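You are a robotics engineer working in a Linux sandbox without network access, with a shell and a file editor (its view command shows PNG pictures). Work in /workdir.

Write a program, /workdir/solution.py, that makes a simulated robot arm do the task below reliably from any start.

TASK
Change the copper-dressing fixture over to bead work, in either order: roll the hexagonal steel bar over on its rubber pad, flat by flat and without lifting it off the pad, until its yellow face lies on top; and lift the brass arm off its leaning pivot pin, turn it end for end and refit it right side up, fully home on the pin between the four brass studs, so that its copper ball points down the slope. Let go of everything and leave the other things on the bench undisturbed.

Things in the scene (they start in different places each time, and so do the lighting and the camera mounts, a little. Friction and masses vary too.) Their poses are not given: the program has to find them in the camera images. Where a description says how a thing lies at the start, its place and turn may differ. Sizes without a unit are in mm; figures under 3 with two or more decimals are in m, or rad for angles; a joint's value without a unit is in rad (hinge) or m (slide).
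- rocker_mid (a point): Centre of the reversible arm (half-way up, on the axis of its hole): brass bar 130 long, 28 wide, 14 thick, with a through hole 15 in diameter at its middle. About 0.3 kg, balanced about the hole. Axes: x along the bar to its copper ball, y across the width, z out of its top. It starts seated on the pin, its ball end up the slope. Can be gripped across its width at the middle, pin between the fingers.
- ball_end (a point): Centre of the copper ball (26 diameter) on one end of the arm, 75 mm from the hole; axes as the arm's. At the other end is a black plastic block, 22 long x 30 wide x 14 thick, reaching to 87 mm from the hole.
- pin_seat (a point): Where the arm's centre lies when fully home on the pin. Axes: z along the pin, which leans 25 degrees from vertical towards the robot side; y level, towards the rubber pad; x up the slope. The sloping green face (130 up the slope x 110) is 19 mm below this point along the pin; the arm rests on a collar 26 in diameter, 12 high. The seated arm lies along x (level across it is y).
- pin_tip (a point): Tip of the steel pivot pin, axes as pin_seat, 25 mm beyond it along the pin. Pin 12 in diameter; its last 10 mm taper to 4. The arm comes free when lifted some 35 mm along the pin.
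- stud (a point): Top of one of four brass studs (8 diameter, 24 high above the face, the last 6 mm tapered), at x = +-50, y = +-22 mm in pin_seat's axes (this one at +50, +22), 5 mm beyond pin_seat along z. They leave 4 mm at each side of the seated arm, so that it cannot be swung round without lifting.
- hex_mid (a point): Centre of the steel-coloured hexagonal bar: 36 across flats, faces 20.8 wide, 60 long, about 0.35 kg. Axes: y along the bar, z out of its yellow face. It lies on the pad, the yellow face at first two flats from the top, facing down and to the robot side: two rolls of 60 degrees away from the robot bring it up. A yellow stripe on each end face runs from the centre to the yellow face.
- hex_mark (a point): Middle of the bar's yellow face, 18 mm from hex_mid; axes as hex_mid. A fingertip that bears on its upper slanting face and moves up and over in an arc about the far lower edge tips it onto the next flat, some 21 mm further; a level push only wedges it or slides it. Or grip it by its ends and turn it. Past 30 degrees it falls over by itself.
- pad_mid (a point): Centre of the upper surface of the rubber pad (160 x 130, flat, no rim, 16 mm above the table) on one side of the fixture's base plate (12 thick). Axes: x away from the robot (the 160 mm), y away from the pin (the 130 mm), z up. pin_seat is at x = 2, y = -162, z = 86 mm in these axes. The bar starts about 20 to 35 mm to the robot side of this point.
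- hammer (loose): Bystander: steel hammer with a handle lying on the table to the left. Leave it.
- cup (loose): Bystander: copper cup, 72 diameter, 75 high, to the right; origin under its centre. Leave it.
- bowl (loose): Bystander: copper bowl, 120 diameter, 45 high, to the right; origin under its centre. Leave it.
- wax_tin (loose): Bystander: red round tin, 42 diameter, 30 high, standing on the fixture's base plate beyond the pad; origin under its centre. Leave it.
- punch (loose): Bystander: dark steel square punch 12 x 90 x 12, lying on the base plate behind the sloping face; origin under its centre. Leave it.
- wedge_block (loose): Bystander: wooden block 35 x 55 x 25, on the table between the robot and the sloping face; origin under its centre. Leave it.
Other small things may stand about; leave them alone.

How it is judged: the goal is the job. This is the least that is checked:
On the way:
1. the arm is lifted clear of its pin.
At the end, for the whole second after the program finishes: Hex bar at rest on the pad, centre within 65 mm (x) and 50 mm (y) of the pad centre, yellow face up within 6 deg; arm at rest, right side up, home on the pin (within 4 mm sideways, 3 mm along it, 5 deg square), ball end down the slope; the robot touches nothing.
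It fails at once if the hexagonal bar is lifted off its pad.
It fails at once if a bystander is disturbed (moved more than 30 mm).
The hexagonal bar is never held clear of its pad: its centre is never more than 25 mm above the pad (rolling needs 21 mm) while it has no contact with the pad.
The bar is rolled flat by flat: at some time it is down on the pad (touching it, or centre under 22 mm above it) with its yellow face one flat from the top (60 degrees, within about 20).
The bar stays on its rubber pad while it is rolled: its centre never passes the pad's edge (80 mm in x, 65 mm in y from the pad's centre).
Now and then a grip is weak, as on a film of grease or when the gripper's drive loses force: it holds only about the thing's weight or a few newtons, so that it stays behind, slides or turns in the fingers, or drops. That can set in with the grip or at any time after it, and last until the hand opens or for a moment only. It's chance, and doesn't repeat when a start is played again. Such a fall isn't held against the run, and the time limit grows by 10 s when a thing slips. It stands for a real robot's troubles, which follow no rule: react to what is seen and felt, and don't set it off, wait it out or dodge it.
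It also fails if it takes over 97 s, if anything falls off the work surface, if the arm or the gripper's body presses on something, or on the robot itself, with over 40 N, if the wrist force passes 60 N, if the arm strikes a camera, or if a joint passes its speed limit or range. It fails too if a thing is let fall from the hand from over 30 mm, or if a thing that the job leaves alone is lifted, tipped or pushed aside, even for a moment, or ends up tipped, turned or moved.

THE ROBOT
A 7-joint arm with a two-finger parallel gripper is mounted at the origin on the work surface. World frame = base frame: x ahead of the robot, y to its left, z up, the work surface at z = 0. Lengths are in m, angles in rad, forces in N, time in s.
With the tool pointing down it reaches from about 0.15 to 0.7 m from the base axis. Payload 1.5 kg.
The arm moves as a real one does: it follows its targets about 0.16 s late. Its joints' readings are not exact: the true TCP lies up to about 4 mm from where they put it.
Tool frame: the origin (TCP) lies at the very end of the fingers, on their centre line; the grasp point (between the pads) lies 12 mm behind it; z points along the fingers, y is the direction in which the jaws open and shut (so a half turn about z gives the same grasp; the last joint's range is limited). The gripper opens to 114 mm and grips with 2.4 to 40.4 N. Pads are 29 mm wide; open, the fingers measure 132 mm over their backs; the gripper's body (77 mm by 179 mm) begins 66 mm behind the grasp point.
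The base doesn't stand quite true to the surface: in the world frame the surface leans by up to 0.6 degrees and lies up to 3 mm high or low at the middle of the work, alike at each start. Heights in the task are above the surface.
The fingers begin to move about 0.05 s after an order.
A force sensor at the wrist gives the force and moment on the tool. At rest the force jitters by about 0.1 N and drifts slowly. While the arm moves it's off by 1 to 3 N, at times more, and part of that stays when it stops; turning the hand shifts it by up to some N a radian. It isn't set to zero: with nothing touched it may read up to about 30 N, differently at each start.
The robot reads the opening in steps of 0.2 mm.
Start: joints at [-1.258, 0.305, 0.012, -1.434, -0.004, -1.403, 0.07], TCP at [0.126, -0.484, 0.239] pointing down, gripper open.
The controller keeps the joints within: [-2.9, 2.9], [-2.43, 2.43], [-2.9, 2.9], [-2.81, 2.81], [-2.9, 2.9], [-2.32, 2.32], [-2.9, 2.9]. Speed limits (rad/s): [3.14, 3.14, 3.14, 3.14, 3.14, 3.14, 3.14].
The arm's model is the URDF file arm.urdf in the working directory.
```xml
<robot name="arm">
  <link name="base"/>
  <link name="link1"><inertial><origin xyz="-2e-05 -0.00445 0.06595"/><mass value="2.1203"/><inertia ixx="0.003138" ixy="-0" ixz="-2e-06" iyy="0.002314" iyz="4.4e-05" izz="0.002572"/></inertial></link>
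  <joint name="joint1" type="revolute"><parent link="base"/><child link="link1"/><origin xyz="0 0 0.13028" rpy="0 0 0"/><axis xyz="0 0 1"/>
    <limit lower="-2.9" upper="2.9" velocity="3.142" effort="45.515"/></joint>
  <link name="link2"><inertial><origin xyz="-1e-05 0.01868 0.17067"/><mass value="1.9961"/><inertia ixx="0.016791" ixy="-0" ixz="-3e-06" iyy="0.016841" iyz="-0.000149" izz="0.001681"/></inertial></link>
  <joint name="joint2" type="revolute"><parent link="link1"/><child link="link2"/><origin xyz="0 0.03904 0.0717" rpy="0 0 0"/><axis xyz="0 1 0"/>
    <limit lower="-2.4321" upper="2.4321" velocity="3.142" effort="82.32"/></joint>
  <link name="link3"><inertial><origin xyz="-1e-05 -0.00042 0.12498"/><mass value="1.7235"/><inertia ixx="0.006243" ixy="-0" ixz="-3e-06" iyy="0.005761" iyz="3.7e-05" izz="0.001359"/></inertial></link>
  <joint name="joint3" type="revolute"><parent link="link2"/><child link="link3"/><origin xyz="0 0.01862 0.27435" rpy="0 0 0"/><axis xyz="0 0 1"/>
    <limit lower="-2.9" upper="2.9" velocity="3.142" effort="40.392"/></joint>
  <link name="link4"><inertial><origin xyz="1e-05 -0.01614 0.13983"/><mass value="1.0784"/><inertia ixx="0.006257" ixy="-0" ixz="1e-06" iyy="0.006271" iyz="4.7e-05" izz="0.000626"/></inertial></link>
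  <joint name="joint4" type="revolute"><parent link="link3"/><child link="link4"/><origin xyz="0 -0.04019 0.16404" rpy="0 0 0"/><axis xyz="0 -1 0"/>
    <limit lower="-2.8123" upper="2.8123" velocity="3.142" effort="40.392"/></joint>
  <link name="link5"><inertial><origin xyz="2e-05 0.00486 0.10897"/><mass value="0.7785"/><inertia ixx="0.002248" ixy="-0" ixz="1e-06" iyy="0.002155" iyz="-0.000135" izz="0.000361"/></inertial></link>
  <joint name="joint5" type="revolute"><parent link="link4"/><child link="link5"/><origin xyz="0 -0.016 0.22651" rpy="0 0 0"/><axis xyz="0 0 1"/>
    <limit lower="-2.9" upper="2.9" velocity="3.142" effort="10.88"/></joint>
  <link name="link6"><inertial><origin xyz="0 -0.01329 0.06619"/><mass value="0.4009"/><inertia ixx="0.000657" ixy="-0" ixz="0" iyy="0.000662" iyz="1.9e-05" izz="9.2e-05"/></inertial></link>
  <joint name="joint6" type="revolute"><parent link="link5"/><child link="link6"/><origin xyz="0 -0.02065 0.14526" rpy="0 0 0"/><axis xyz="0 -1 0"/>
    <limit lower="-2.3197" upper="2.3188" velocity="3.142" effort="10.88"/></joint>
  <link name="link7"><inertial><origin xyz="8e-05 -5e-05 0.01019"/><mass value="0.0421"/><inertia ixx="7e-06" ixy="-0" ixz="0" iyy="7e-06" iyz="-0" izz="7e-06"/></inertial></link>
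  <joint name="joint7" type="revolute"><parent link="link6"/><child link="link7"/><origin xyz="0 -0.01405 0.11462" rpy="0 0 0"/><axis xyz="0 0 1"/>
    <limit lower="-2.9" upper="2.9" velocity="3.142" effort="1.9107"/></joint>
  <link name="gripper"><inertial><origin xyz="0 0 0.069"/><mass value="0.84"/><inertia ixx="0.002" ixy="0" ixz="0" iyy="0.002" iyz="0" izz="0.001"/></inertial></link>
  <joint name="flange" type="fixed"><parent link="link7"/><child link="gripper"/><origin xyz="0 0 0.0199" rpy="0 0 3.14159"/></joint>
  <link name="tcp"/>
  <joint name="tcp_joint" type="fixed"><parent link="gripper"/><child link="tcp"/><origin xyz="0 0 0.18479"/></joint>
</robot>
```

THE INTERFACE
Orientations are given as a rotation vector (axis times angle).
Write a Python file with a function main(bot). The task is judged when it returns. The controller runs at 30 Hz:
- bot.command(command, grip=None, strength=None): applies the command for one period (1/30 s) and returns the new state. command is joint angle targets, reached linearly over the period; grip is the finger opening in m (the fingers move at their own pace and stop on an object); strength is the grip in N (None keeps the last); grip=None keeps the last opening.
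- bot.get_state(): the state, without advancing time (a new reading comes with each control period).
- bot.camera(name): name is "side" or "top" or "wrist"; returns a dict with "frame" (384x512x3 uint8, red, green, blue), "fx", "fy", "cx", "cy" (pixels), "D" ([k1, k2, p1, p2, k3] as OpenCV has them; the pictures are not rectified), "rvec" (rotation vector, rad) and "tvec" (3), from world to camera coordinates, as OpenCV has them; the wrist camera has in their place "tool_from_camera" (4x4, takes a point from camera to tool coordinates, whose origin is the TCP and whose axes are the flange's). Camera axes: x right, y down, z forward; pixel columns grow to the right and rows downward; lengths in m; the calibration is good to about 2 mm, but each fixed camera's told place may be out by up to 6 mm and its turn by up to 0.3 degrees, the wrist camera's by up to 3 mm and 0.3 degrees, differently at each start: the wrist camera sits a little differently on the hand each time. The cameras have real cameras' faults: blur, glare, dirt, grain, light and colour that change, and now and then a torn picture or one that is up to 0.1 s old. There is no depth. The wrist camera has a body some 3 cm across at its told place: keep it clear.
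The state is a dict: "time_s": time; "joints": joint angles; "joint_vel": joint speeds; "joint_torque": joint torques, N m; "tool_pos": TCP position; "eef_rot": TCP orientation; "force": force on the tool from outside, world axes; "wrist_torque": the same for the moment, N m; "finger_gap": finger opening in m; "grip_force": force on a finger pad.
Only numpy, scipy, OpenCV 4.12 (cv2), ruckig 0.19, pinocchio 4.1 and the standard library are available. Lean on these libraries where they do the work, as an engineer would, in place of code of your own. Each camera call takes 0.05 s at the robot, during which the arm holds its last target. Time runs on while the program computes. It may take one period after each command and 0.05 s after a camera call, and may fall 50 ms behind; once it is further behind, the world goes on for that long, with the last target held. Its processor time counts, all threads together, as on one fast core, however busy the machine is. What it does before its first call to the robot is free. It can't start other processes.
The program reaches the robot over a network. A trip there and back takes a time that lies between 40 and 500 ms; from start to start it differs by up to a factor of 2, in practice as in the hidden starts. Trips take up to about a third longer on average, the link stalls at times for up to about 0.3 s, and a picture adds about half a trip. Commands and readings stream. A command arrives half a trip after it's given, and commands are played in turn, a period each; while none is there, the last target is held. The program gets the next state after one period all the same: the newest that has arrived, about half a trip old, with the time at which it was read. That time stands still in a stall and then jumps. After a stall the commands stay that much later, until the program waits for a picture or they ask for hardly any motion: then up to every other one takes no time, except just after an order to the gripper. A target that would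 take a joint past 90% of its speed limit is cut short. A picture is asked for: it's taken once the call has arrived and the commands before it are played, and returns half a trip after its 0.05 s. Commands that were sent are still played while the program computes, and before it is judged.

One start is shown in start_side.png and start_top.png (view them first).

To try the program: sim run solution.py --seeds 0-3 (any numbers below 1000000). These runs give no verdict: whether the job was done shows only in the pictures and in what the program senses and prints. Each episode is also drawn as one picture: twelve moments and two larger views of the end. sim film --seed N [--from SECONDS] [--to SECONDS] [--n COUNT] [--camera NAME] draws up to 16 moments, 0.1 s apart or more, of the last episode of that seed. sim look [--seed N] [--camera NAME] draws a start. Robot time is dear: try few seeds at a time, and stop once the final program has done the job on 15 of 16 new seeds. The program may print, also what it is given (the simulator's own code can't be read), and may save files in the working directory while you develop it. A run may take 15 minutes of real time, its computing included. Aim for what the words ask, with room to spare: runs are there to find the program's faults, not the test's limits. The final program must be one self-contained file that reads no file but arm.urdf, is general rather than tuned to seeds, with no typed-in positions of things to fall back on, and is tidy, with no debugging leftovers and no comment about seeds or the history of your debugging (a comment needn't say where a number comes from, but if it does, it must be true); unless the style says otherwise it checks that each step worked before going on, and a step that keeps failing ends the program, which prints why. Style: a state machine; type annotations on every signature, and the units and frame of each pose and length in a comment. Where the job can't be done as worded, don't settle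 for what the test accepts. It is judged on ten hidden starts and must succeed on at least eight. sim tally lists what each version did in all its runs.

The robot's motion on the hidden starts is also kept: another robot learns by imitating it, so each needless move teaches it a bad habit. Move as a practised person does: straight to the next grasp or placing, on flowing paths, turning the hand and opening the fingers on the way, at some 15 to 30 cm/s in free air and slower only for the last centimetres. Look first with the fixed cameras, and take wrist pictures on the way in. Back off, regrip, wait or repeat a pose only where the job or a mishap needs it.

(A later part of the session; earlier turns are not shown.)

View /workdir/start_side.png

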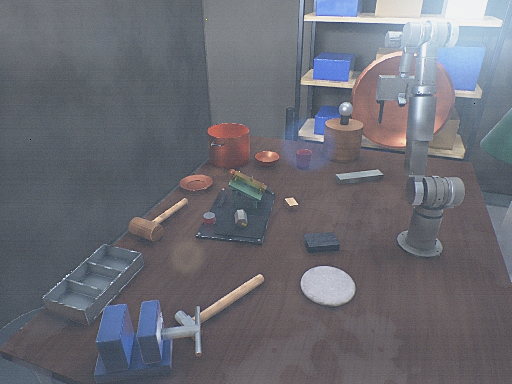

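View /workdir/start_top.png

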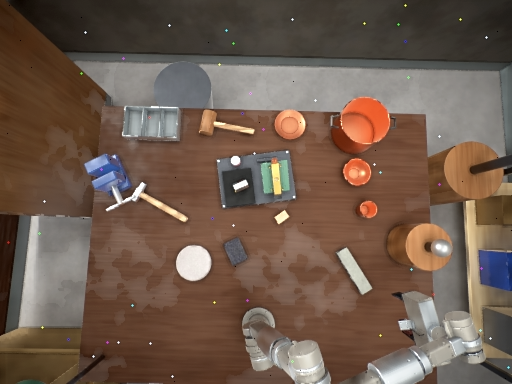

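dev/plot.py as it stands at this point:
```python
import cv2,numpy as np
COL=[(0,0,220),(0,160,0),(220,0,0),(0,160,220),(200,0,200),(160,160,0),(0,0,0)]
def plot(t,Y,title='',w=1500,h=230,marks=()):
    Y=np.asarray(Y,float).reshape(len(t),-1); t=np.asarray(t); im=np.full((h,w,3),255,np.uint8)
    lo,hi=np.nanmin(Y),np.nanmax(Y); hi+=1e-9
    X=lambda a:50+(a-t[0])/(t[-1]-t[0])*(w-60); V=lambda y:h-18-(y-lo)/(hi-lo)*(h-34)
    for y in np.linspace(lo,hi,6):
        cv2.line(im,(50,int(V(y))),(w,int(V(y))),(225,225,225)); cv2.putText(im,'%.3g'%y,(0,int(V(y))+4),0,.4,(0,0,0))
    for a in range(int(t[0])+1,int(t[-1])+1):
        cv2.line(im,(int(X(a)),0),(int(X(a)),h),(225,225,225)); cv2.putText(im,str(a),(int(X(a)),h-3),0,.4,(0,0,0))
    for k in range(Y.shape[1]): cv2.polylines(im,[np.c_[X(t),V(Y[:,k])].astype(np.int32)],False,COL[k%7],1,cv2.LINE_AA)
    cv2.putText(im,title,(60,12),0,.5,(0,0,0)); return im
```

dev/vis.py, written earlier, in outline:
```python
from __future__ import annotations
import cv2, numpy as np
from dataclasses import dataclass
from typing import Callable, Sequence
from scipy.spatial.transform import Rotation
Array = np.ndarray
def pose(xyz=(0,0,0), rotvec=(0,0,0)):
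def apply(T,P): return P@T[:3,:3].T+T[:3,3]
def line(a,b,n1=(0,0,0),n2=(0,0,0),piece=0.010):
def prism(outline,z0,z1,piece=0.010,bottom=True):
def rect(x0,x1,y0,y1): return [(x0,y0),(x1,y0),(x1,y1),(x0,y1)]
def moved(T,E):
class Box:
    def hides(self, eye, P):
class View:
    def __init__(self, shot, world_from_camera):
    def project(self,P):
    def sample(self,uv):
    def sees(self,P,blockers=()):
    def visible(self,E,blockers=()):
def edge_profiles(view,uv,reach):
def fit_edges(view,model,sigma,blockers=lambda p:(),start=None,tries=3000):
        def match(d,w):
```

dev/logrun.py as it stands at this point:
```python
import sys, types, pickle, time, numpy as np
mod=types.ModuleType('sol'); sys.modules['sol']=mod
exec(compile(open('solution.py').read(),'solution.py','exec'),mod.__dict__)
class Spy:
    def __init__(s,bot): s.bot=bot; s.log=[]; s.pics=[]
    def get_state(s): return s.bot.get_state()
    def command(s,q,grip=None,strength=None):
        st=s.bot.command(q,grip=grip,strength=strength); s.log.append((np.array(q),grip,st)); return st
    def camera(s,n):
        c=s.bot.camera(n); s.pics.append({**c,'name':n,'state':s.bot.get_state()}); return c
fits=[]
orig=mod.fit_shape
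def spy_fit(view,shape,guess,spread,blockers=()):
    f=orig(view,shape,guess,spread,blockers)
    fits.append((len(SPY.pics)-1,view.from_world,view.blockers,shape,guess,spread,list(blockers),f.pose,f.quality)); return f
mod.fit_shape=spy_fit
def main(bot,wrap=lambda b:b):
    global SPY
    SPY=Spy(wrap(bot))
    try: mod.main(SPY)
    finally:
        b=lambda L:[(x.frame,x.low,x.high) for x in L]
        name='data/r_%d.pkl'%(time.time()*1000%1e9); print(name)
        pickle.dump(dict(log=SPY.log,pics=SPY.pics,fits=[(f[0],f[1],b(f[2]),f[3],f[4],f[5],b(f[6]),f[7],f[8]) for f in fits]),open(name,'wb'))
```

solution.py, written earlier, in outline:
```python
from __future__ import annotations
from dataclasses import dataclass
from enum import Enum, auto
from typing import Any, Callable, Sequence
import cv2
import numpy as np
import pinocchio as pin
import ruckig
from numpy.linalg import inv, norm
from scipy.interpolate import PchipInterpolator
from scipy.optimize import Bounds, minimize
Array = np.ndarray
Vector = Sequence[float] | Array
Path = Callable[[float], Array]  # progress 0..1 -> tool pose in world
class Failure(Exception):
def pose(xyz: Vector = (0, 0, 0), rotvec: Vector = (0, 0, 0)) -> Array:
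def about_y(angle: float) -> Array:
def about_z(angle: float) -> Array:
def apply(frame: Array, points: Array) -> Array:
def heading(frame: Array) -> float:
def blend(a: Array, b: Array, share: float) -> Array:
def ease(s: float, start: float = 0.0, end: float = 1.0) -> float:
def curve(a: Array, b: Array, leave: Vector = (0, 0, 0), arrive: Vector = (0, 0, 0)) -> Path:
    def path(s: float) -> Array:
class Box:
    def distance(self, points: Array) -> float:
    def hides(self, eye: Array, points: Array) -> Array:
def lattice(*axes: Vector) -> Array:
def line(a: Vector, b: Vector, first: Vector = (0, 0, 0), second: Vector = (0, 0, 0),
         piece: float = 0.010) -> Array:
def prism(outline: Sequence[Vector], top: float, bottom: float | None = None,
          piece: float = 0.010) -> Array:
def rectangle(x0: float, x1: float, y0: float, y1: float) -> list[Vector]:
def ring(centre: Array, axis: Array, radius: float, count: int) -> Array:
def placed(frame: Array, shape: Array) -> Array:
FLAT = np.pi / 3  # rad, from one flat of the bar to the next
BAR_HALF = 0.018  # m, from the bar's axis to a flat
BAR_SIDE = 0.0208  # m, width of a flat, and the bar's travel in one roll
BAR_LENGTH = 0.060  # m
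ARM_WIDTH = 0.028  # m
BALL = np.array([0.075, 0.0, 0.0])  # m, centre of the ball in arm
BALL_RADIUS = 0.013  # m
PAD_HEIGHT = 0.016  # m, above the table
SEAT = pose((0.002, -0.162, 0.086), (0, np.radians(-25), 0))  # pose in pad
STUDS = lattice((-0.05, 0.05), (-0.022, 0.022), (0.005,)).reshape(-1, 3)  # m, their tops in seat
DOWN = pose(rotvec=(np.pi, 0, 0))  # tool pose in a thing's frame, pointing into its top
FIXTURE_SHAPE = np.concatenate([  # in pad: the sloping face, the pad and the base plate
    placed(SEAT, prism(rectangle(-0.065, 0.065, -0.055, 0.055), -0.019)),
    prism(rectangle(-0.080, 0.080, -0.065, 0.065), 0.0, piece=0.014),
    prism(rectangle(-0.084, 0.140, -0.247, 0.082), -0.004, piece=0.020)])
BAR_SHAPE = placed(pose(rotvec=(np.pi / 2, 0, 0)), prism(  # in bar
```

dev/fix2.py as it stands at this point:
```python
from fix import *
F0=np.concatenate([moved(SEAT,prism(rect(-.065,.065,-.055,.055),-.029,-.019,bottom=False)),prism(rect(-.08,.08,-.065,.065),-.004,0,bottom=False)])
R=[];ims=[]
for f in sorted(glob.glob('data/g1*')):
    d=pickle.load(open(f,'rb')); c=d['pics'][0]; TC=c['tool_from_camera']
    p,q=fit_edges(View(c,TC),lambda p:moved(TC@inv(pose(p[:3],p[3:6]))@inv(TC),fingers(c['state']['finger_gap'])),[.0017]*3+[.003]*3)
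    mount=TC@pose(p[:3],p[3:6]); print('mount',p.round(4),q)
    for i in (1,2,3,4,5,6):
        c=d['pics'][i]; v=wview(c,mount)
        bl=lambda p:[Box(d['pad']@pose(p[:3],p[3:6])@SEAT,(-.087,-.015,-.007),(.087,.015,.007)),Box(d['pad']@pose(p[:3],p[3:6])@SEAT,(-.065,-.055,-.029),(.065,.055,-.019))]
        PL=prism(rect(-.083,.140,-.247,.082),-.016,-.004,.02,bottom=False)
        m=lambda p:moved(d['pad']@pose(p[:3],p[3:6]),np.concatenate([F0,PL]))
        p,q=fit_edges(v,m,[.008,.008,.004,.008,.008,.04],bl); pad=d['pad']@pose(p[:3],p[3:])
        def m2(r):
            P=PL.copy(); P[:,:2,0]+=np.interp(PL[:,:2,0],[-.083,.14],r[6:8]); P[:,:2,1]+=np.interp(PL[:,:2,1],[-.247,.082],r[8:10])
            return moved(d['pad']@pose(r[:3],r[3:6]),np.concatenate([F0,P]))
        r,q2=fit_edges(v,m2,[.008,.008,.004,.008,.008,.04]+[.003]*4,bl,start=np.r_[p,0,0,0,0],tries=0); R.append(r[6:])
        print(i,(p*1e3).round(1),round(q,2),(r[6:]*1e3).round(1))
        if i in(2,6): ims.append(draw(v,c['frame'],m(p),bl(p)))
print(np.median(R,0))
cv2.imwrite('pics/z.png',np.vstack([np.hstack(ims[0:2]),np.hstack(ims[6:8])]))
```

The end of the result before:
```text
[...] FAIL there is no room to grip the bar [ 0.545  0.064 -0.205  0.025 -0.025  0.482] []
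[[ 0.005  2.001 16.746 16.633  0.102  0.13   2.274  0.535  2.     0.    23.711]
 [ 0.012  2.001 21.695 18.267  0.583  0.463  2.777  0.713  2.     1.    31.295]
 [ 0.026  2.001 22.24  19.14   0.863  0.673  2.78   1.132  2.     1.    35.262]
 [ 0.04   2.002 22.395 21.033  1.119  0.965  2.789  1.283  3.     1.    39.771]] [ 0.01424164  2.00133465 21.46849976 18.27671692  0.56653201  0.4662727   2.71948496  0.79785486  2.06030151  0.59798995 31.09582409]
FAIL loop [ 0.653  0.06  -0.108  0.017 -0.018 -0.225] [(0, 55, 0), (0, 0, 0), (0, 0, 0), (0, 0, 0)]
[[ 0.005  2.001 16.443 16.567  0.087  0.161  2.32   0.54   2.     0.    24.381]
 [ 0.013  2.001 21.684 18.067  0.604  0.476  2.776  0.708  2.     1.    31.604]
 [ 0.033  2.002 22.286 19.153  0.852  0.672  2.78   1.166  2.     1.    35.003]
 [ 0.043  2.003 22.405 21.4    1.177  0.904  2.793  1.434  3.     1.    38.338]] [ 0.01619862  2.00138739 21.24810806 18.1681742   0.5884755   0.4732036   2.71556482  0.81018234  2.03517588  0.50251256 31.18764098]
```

```bash
cd /workdir; cat > dev/show.py <<'E'
import sys,glob,pickle; sys.path[:0]=['.','dev']
from solution import *; from plot import *; from vis import draw
K=Kinematics()
def load(a): return pickle.load(open(sorted(glob.glob('data/r_*'))[int(a)] if len(a)<5 else a,'rb'))
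def pics(d,k=1):
    out=[]
    for i,c in enumerate(d['pics']):
        im=cv2.resize(c['frame'][...,::-1].copy(),None,fx=k,fy=k,interpolation=cv2.INTER_CUBIC); txt='%.1f '%c['state']['time_s']
        for f in d['fits']:
            if f[0]!=i: continue
            v=View(c,inv(f[1]),[Box(*b) for b in f[2]]); E=placed(f[7],f[3]); txt+=' %.2f'%f[8]
            for a,b in v.project(E[v.shows(E,[Box(*b) for b in f[6]]),:2]):
                a,b=a+.3*(b-a),a+.7*(b-a); P=lambda a:tuple((((a+.5)*k-.5)*16).astype(int).tolist())
                cv2.line(im,P(a),P(b),(255,0,255),1,cv2.LINE_AA,4)
        cv2.putText(im,txt,(5,int(375*k)),0,.6,(0,255,0),2); out.append(im)
    return out
def tile(ims,n):
    ims=ims+[0*ims[0]]*(-len(ims)%n); return np.vstack([np.hstack(ims[i:i+n]) for i in range(0,len(ims),n)])
def curves(d):
    L=d['log']; t=[s['time_s'] for q,g,s in L]; F=np.array([s['force'] for q,g,s in L])
    return [plot(t,F-F[0],'F',h=260),plot(t,[(K.forward(q)[2,3]*1e3,s['tool_pos'][2]*1e3) for q,g,s in L],'z',h=160),plot(t,[(s['finger_gap']*1e3,s['grip_force']) for q,g,s in L],'gap',h=130),plot(t,[s['joint_vel'] for q,g,s in L],'qd',h=130)]
if __name__=="__main__":
    ds=[load(a) for a in sys.argv[1:]]
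    cv2.imwrite('pics/z.png',tile(sum([pics(d)[2:] for d in ds],[]),3 if len(ds)==1 else 4)); cv2.imwrite('pics/c.png',np.vstack(sum([curves(d) for d in ds],[])))
E
timeout 1500 sim run dev/logrun.py --seeds 0-1; python dev/show.py -2 -1
```

View /workdir/pics/z.png

View /workdir/pics/c.png

```text
seed 0: ran (64.36 s, 0.11 s of it while the program computed)
  peaks (forces smoothed over 0.04 s; joint_speed as a share of its limit): {'wrist_N': 20.9, 'joint_speed': 0.43}
  printed:
      0.0 s  SURVEY
      top 0.85 0.91 0.86 [624.3  20.5  16. ] [ 0.  -0.  -9.9] [ 16. -10.  18.] [0. 0. 9.] [ 1.2  1.3 -0.6] [-0.   0.  -0.1]
      0.6 s  APPROACH_BAR
      4.0 s  INSPECT_BAR
      fixture 0.74 [-3.4 -5.4 -2.9] [-0.4  0.3 -0.6]
      bar 0.71 [ 12.4 -10.3  18.1] [-0.   0.  10.5] [-3.6  0.3  0.1] [-0.   0.   1.5]
      yellow {0: 0.0, 1: -0.02}
      4.5 s  ROLL_BAR
      roll -40 [-9.5  6.9 -0. ] [ 0.   0.  -2.6] 1
     11.9 s  INSPECT_BAR
      fixture 0.72 [1.2 0.  0.7] [ 0.  -0.   0.1]
      bar 0.66 [24.4 -2.2 18.5] [-0.   0.   8.1] [ 2.  -0.1  0.4] [-0.   0.   0.2]
      yellow {0: 0.0, 1: 0.13}
     12.5 s  ROLL_BAR
      roll -40 [-26.1   9.9  -0.2] [-0.  0. -4.] 1
     19.7 s  INSPECT_BAR
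      fixture 0.67 [ 0.8 -0.5  0.4] [-0.1  0.1 -0. ]
      bar 0.67 [20.2  8.3 18.7] [-0.   0.   4.3] [2.5 2.8 0.4] [-0.   0.   0.2]
      yellow {0: 0.0, 1: 0.01}
     20.2 s  ROLL_BAR
      roll -40 [-12.5   1.4  -0.2] [ 0.  -0.  -1.1] 1
     27.4 s  INSPECT_BAR
      fixture 0.71 [-0.2 -0.5  0.7] [ 0.  0. -0.]
      bar 0.57 [30.1 10.1 18.8] [-0.   0.   2.2] [1.6 0.1 0.3] [-0. -0. -1.]
      yellow {0: 0.0, 1: -0.01}
     28.1 s  ROLL_BAR
      roll -40 [-30.    1.1  -0.4] [ 0.   0.  -1.1] 1
     35.7 s  INSPECT_BAR
      fixture 0.69 [ 0.  -0.   0.7] [-0.1 -0.  -0.1]
      bar 0.71 [23.   9.9 18.4] [-0.   0.   0.6] [ 2.2 -0.6  0. ] [-0.  -0.  -0.5]
      yellow {0: 0.0, 1: -0.0}
     36.3 s  ROLL_BAR
      roll -40 [-26.5   0.3  -0.2] [ 0.   0.  -0.3] 1
     43.4 s  INSPECT_BAR
      fixture 0.74 [ 0.  -0.7 -0. ] [-0.   0.1 -0.1]
      bar 0.69 [20.9  9.2 18.3] [-0.   0.   0.4] [ 3.5 -0.9  0.1] [-0.  0.  0.]
      yellow {0: 0.0, 1: -0.0}
     43.9 s  ROLL_BAR
      roll -40 [-12.7   0.3  -0.1] [-0.   0.  -0.1] 1
     51.0 s  INSPECT_BAR
      fixture 0.7 [-0.2  0.2  0.4] [-0.  -0.1  0. ]
      bar 0.7 [30.9  6.3 18.4] [ 0.   0.  -0.2] [ 1.9 -3.2  0.1] [-0.   0.  -0.4]
      yellow {0: 0.0, 1: -0.0}
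     51.5 s  ROLL_BAR
      roll -40 [-30.4   1.8  -0.2] [-0.   0.   0.1] 1
     58.7 s  INSPECT_BAR
      fixture 0.68 [ 0.1 -0.2  0.8] [-0.2  0.  -0. ]
      bar 0.67 [22.6  6.5 18.1] [-0.   0.  -0.4] [ 1.4 -1.6 -0.1] [-0.   0.  -0.3]
      yellow {0: 0.0, 1: 0.2}
     59.2 s  ROLL_BAR
      roll -45 [0. 0. 0.] [-0.  0.  0.] 1
    Stopped: INSPECT_BAR was tried 8 times without getting on.
    data/r_224982801.pkl
seed 1: ran (65.89 s, 0.22 s of it while the program computed)
  peaks (forces smoothed over 0.04 s; joint_speed as a share of its limit): {'wrist_N': 17.46, 'joint_speed': 0.64}
  printed:
      0.0 s  SURVEY
      top 0.81 0.92 0.89 [625.9 165.2  16. ] [0.  0.  2.4] [ 12. -12.  18.] [ 0.  0. 27.] [-1.5  0.8  0.3] [-0. -0.  0.]
      0.7 s  APPROACH_BAR
      4.5 s  INSPECT_BAR
      fixture 0.74 [  3.4 -10.6  -5.8] [-0.4 -0.2  0. ]
      bar 0.58 [ 10.  -11.6  17.6] [-0.   0.  25.2] [-1.6  1.3 -0.4] [-0.   0.  -1.8]
      yellow {-1: -0.06, 0: -0.09}
      5.0 s  ROLL_BAR
      roll 0 [-27.   36.5   0.4] [  0.   -0.  -25.2] 0
      9.9 s  INSPECT_BAR
      fixture 0.85 [ 1.  -0.5  0.6] [-0.3  0.   0. ]
      bar 0.54 [-26.9   3.   18.3] [-0. -0. -5.] [ 3.1 -7.   0.3] [-0. -0. -5.]
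      yellow {0: -0.0, 1: -0.02}
     10.5 s  ROLL_BAR
      roll -40 [ 0. -0.  0.] [0. 0. 0.] 1
     16.7 s  INSPECT_BAR
      fixture 0.86 [ 1.  -0.2  1.4] [-0.2 -0.1  0.2]
      bar 0.61 [-5.9 -0.8 18.4] [-0. -0. -5.] [ 0.4 -1.9  0. ] [-0.  -0.  -0.1]
      yellow {0: 0.0, 1: 0.45}
     17.3 s  ROLL_BAR
      roll -45 [0. 0. 0.] [-0. -0. -0.] 1
     21.1 s  INSPECT_BAR
      fixture 0.55 [-0.2  2.2 -1.7] [0.5 0.1 0.2]
      bar 0.55 [11.4 -3.7 18.3] [-0.  -0.  -6.4] [-3.3 -1.4 -0.1] [-0.  -0.  -1.3]
      yellow {-1: 0.0, 0: 0.33}
     21.5 s  APPROACH_ARM
     23.4 s  INSPECT_ARM
      fixture 0.76 [-3.1 -1.6 -1.7] [ 0.   0.1 -0.4]
      arm 0.83 [-0.8 -0.   4.7] [ 0.1 -0.2  0.1]
     23.9 s  GRIP_ARM
     25.5 s  TURN_ARM
     27.8 s  SEAT_ARM
      fixture 0.74 [2.3 1.5 1.9] [-0.2 -0.2  0.3]
      held 0.7 [ 2.5 -0.1  0.4] [-0.  -0.9 -0.1] [-4.3 -1.6 41.4] [  1.8  -0.2 179.7]
     30.2 s  LET_GO
     31.4 s  INSPECT_ARM
      fixture 0.76 [-2.1 -0.7  0.3] [-0.1 -0.  -0.1]
      arm 0.78 [-0.5  0.6  3. ] [ -0.5   0.4 179.5]
     31.8 s  GRIP_ARM
     33.4 s  TURN_ARM
     34.3 s  SEAT_ARM
      fixture 0.74 [-0.2  0.2 -0. ] [-0.1 -0.2  0.2]
      held 0.74 [-0.5 -0.2 -0.2] [0.  0.8 0.1] [ 0.7  0.3 42.6] [ -0.8  -0.2 179.8]
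     36.4 s  LET_GO
     37.6 s  INSPECT_ARM
      fixture 0.77 [ 0.7 -0.1 -0.4] [ 0.1  0.1 -0.1]
      arm 0.79 [-0.7  0.1  3.5] [   0.2   -0.4 -177.7]
     38.0 s  GRIP_ARM
     39.6 s  TURN_ARM
     40.5 s  SEAT_ARM
      fixture 0.73 [ 0.2 -0.1 -0.1] [-0.1 -0.1 -0.1]
      held 0.73 [-1.1 -0.2 -0.1] [0.  0.7 0. ] [ 0.7  0.3 42.9] [ 9.000e-01  1.000e-01 -1.798e+02]
     42.9 s  LET_GO
     44.0 s  INSPECT_ARM
      fixture 0.76 [-0.4  0.1  0.2] [0.1 0.1 0.1]
      arm 0.79 [-0.5  0.1  3.5] [ 1.000e-01 -4.000e-01 -1.783e+02]
     44.5 s  GRIP_ARM
     46.1 s  TURN_ARM
     47.0 s  SEAT_ARM
      fixture 0.72 [ 0.1 -0.1 -0.3] [-0.1 -0.1 -0.1]
      held 0.72 [-1.6 -0.2 -0.1] [0.  0.9 0.1] [ 1.5  0.4 43.1] [ 1.200e+00  1.000e-01 -1.797e+02]
     49.3 s  LET_GO
     50.4 s  INSPECT_ARM
      fixture 0.77 [-0.   0.1  0.2] [0.1 0.1 0.1]
      arm 0.79 [-0.7  0.1  3.6] [   0.2   -0.4 -178.3]
     50.9 s  GRIP_ARM
     52.4 s  TURN_ARM
     53.3 s  LET_GO
     54.4 s  INSPECT_ARM
      fixture 0.79 [ 1.1 -0.1 -0.1] [ 0.1  0.3 -0. ]
      arm 0.44 [-0.9  3.3 41.8] [ 3.000e-01  1.000e-01 -1.769e+02]
     54.9 s  GRIP_ARM
     56.6 s  LET_GO
     57.8 s  INSPECT_ARM
      fixture 0.76 [-0.5 -0.2  0.1] [ 0.   0.1 -0.1]
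      arm 0.48 [-1.2  7.1 41.8] [-1.000e-01  2.000e-01 -1.774e+02]
     58.2 s  GRIP_ARM
     59.9 s  LET_GO
     61.1 s  INSPECT_ARM
      fixture 0.75 [0.5 0.2 0.6] [-0.   0.   0.1]
      arm 0.5 [-1.1  7.6 41.6] [ 1.000e-01  4.000e-01 -1.774e+02]
     61.5 s  GRIP_ARM
     63.2 s  LET_GO
    Stopped: INSPECT_ARM was tried 8 times without getting on.
    data/r_224980834.pkl
seed 0 drawn, picture: /workdir/pics/film_7_0.png
seed 1 drawn, picture: /workdir/pics/film_7_1.png
2 run
```

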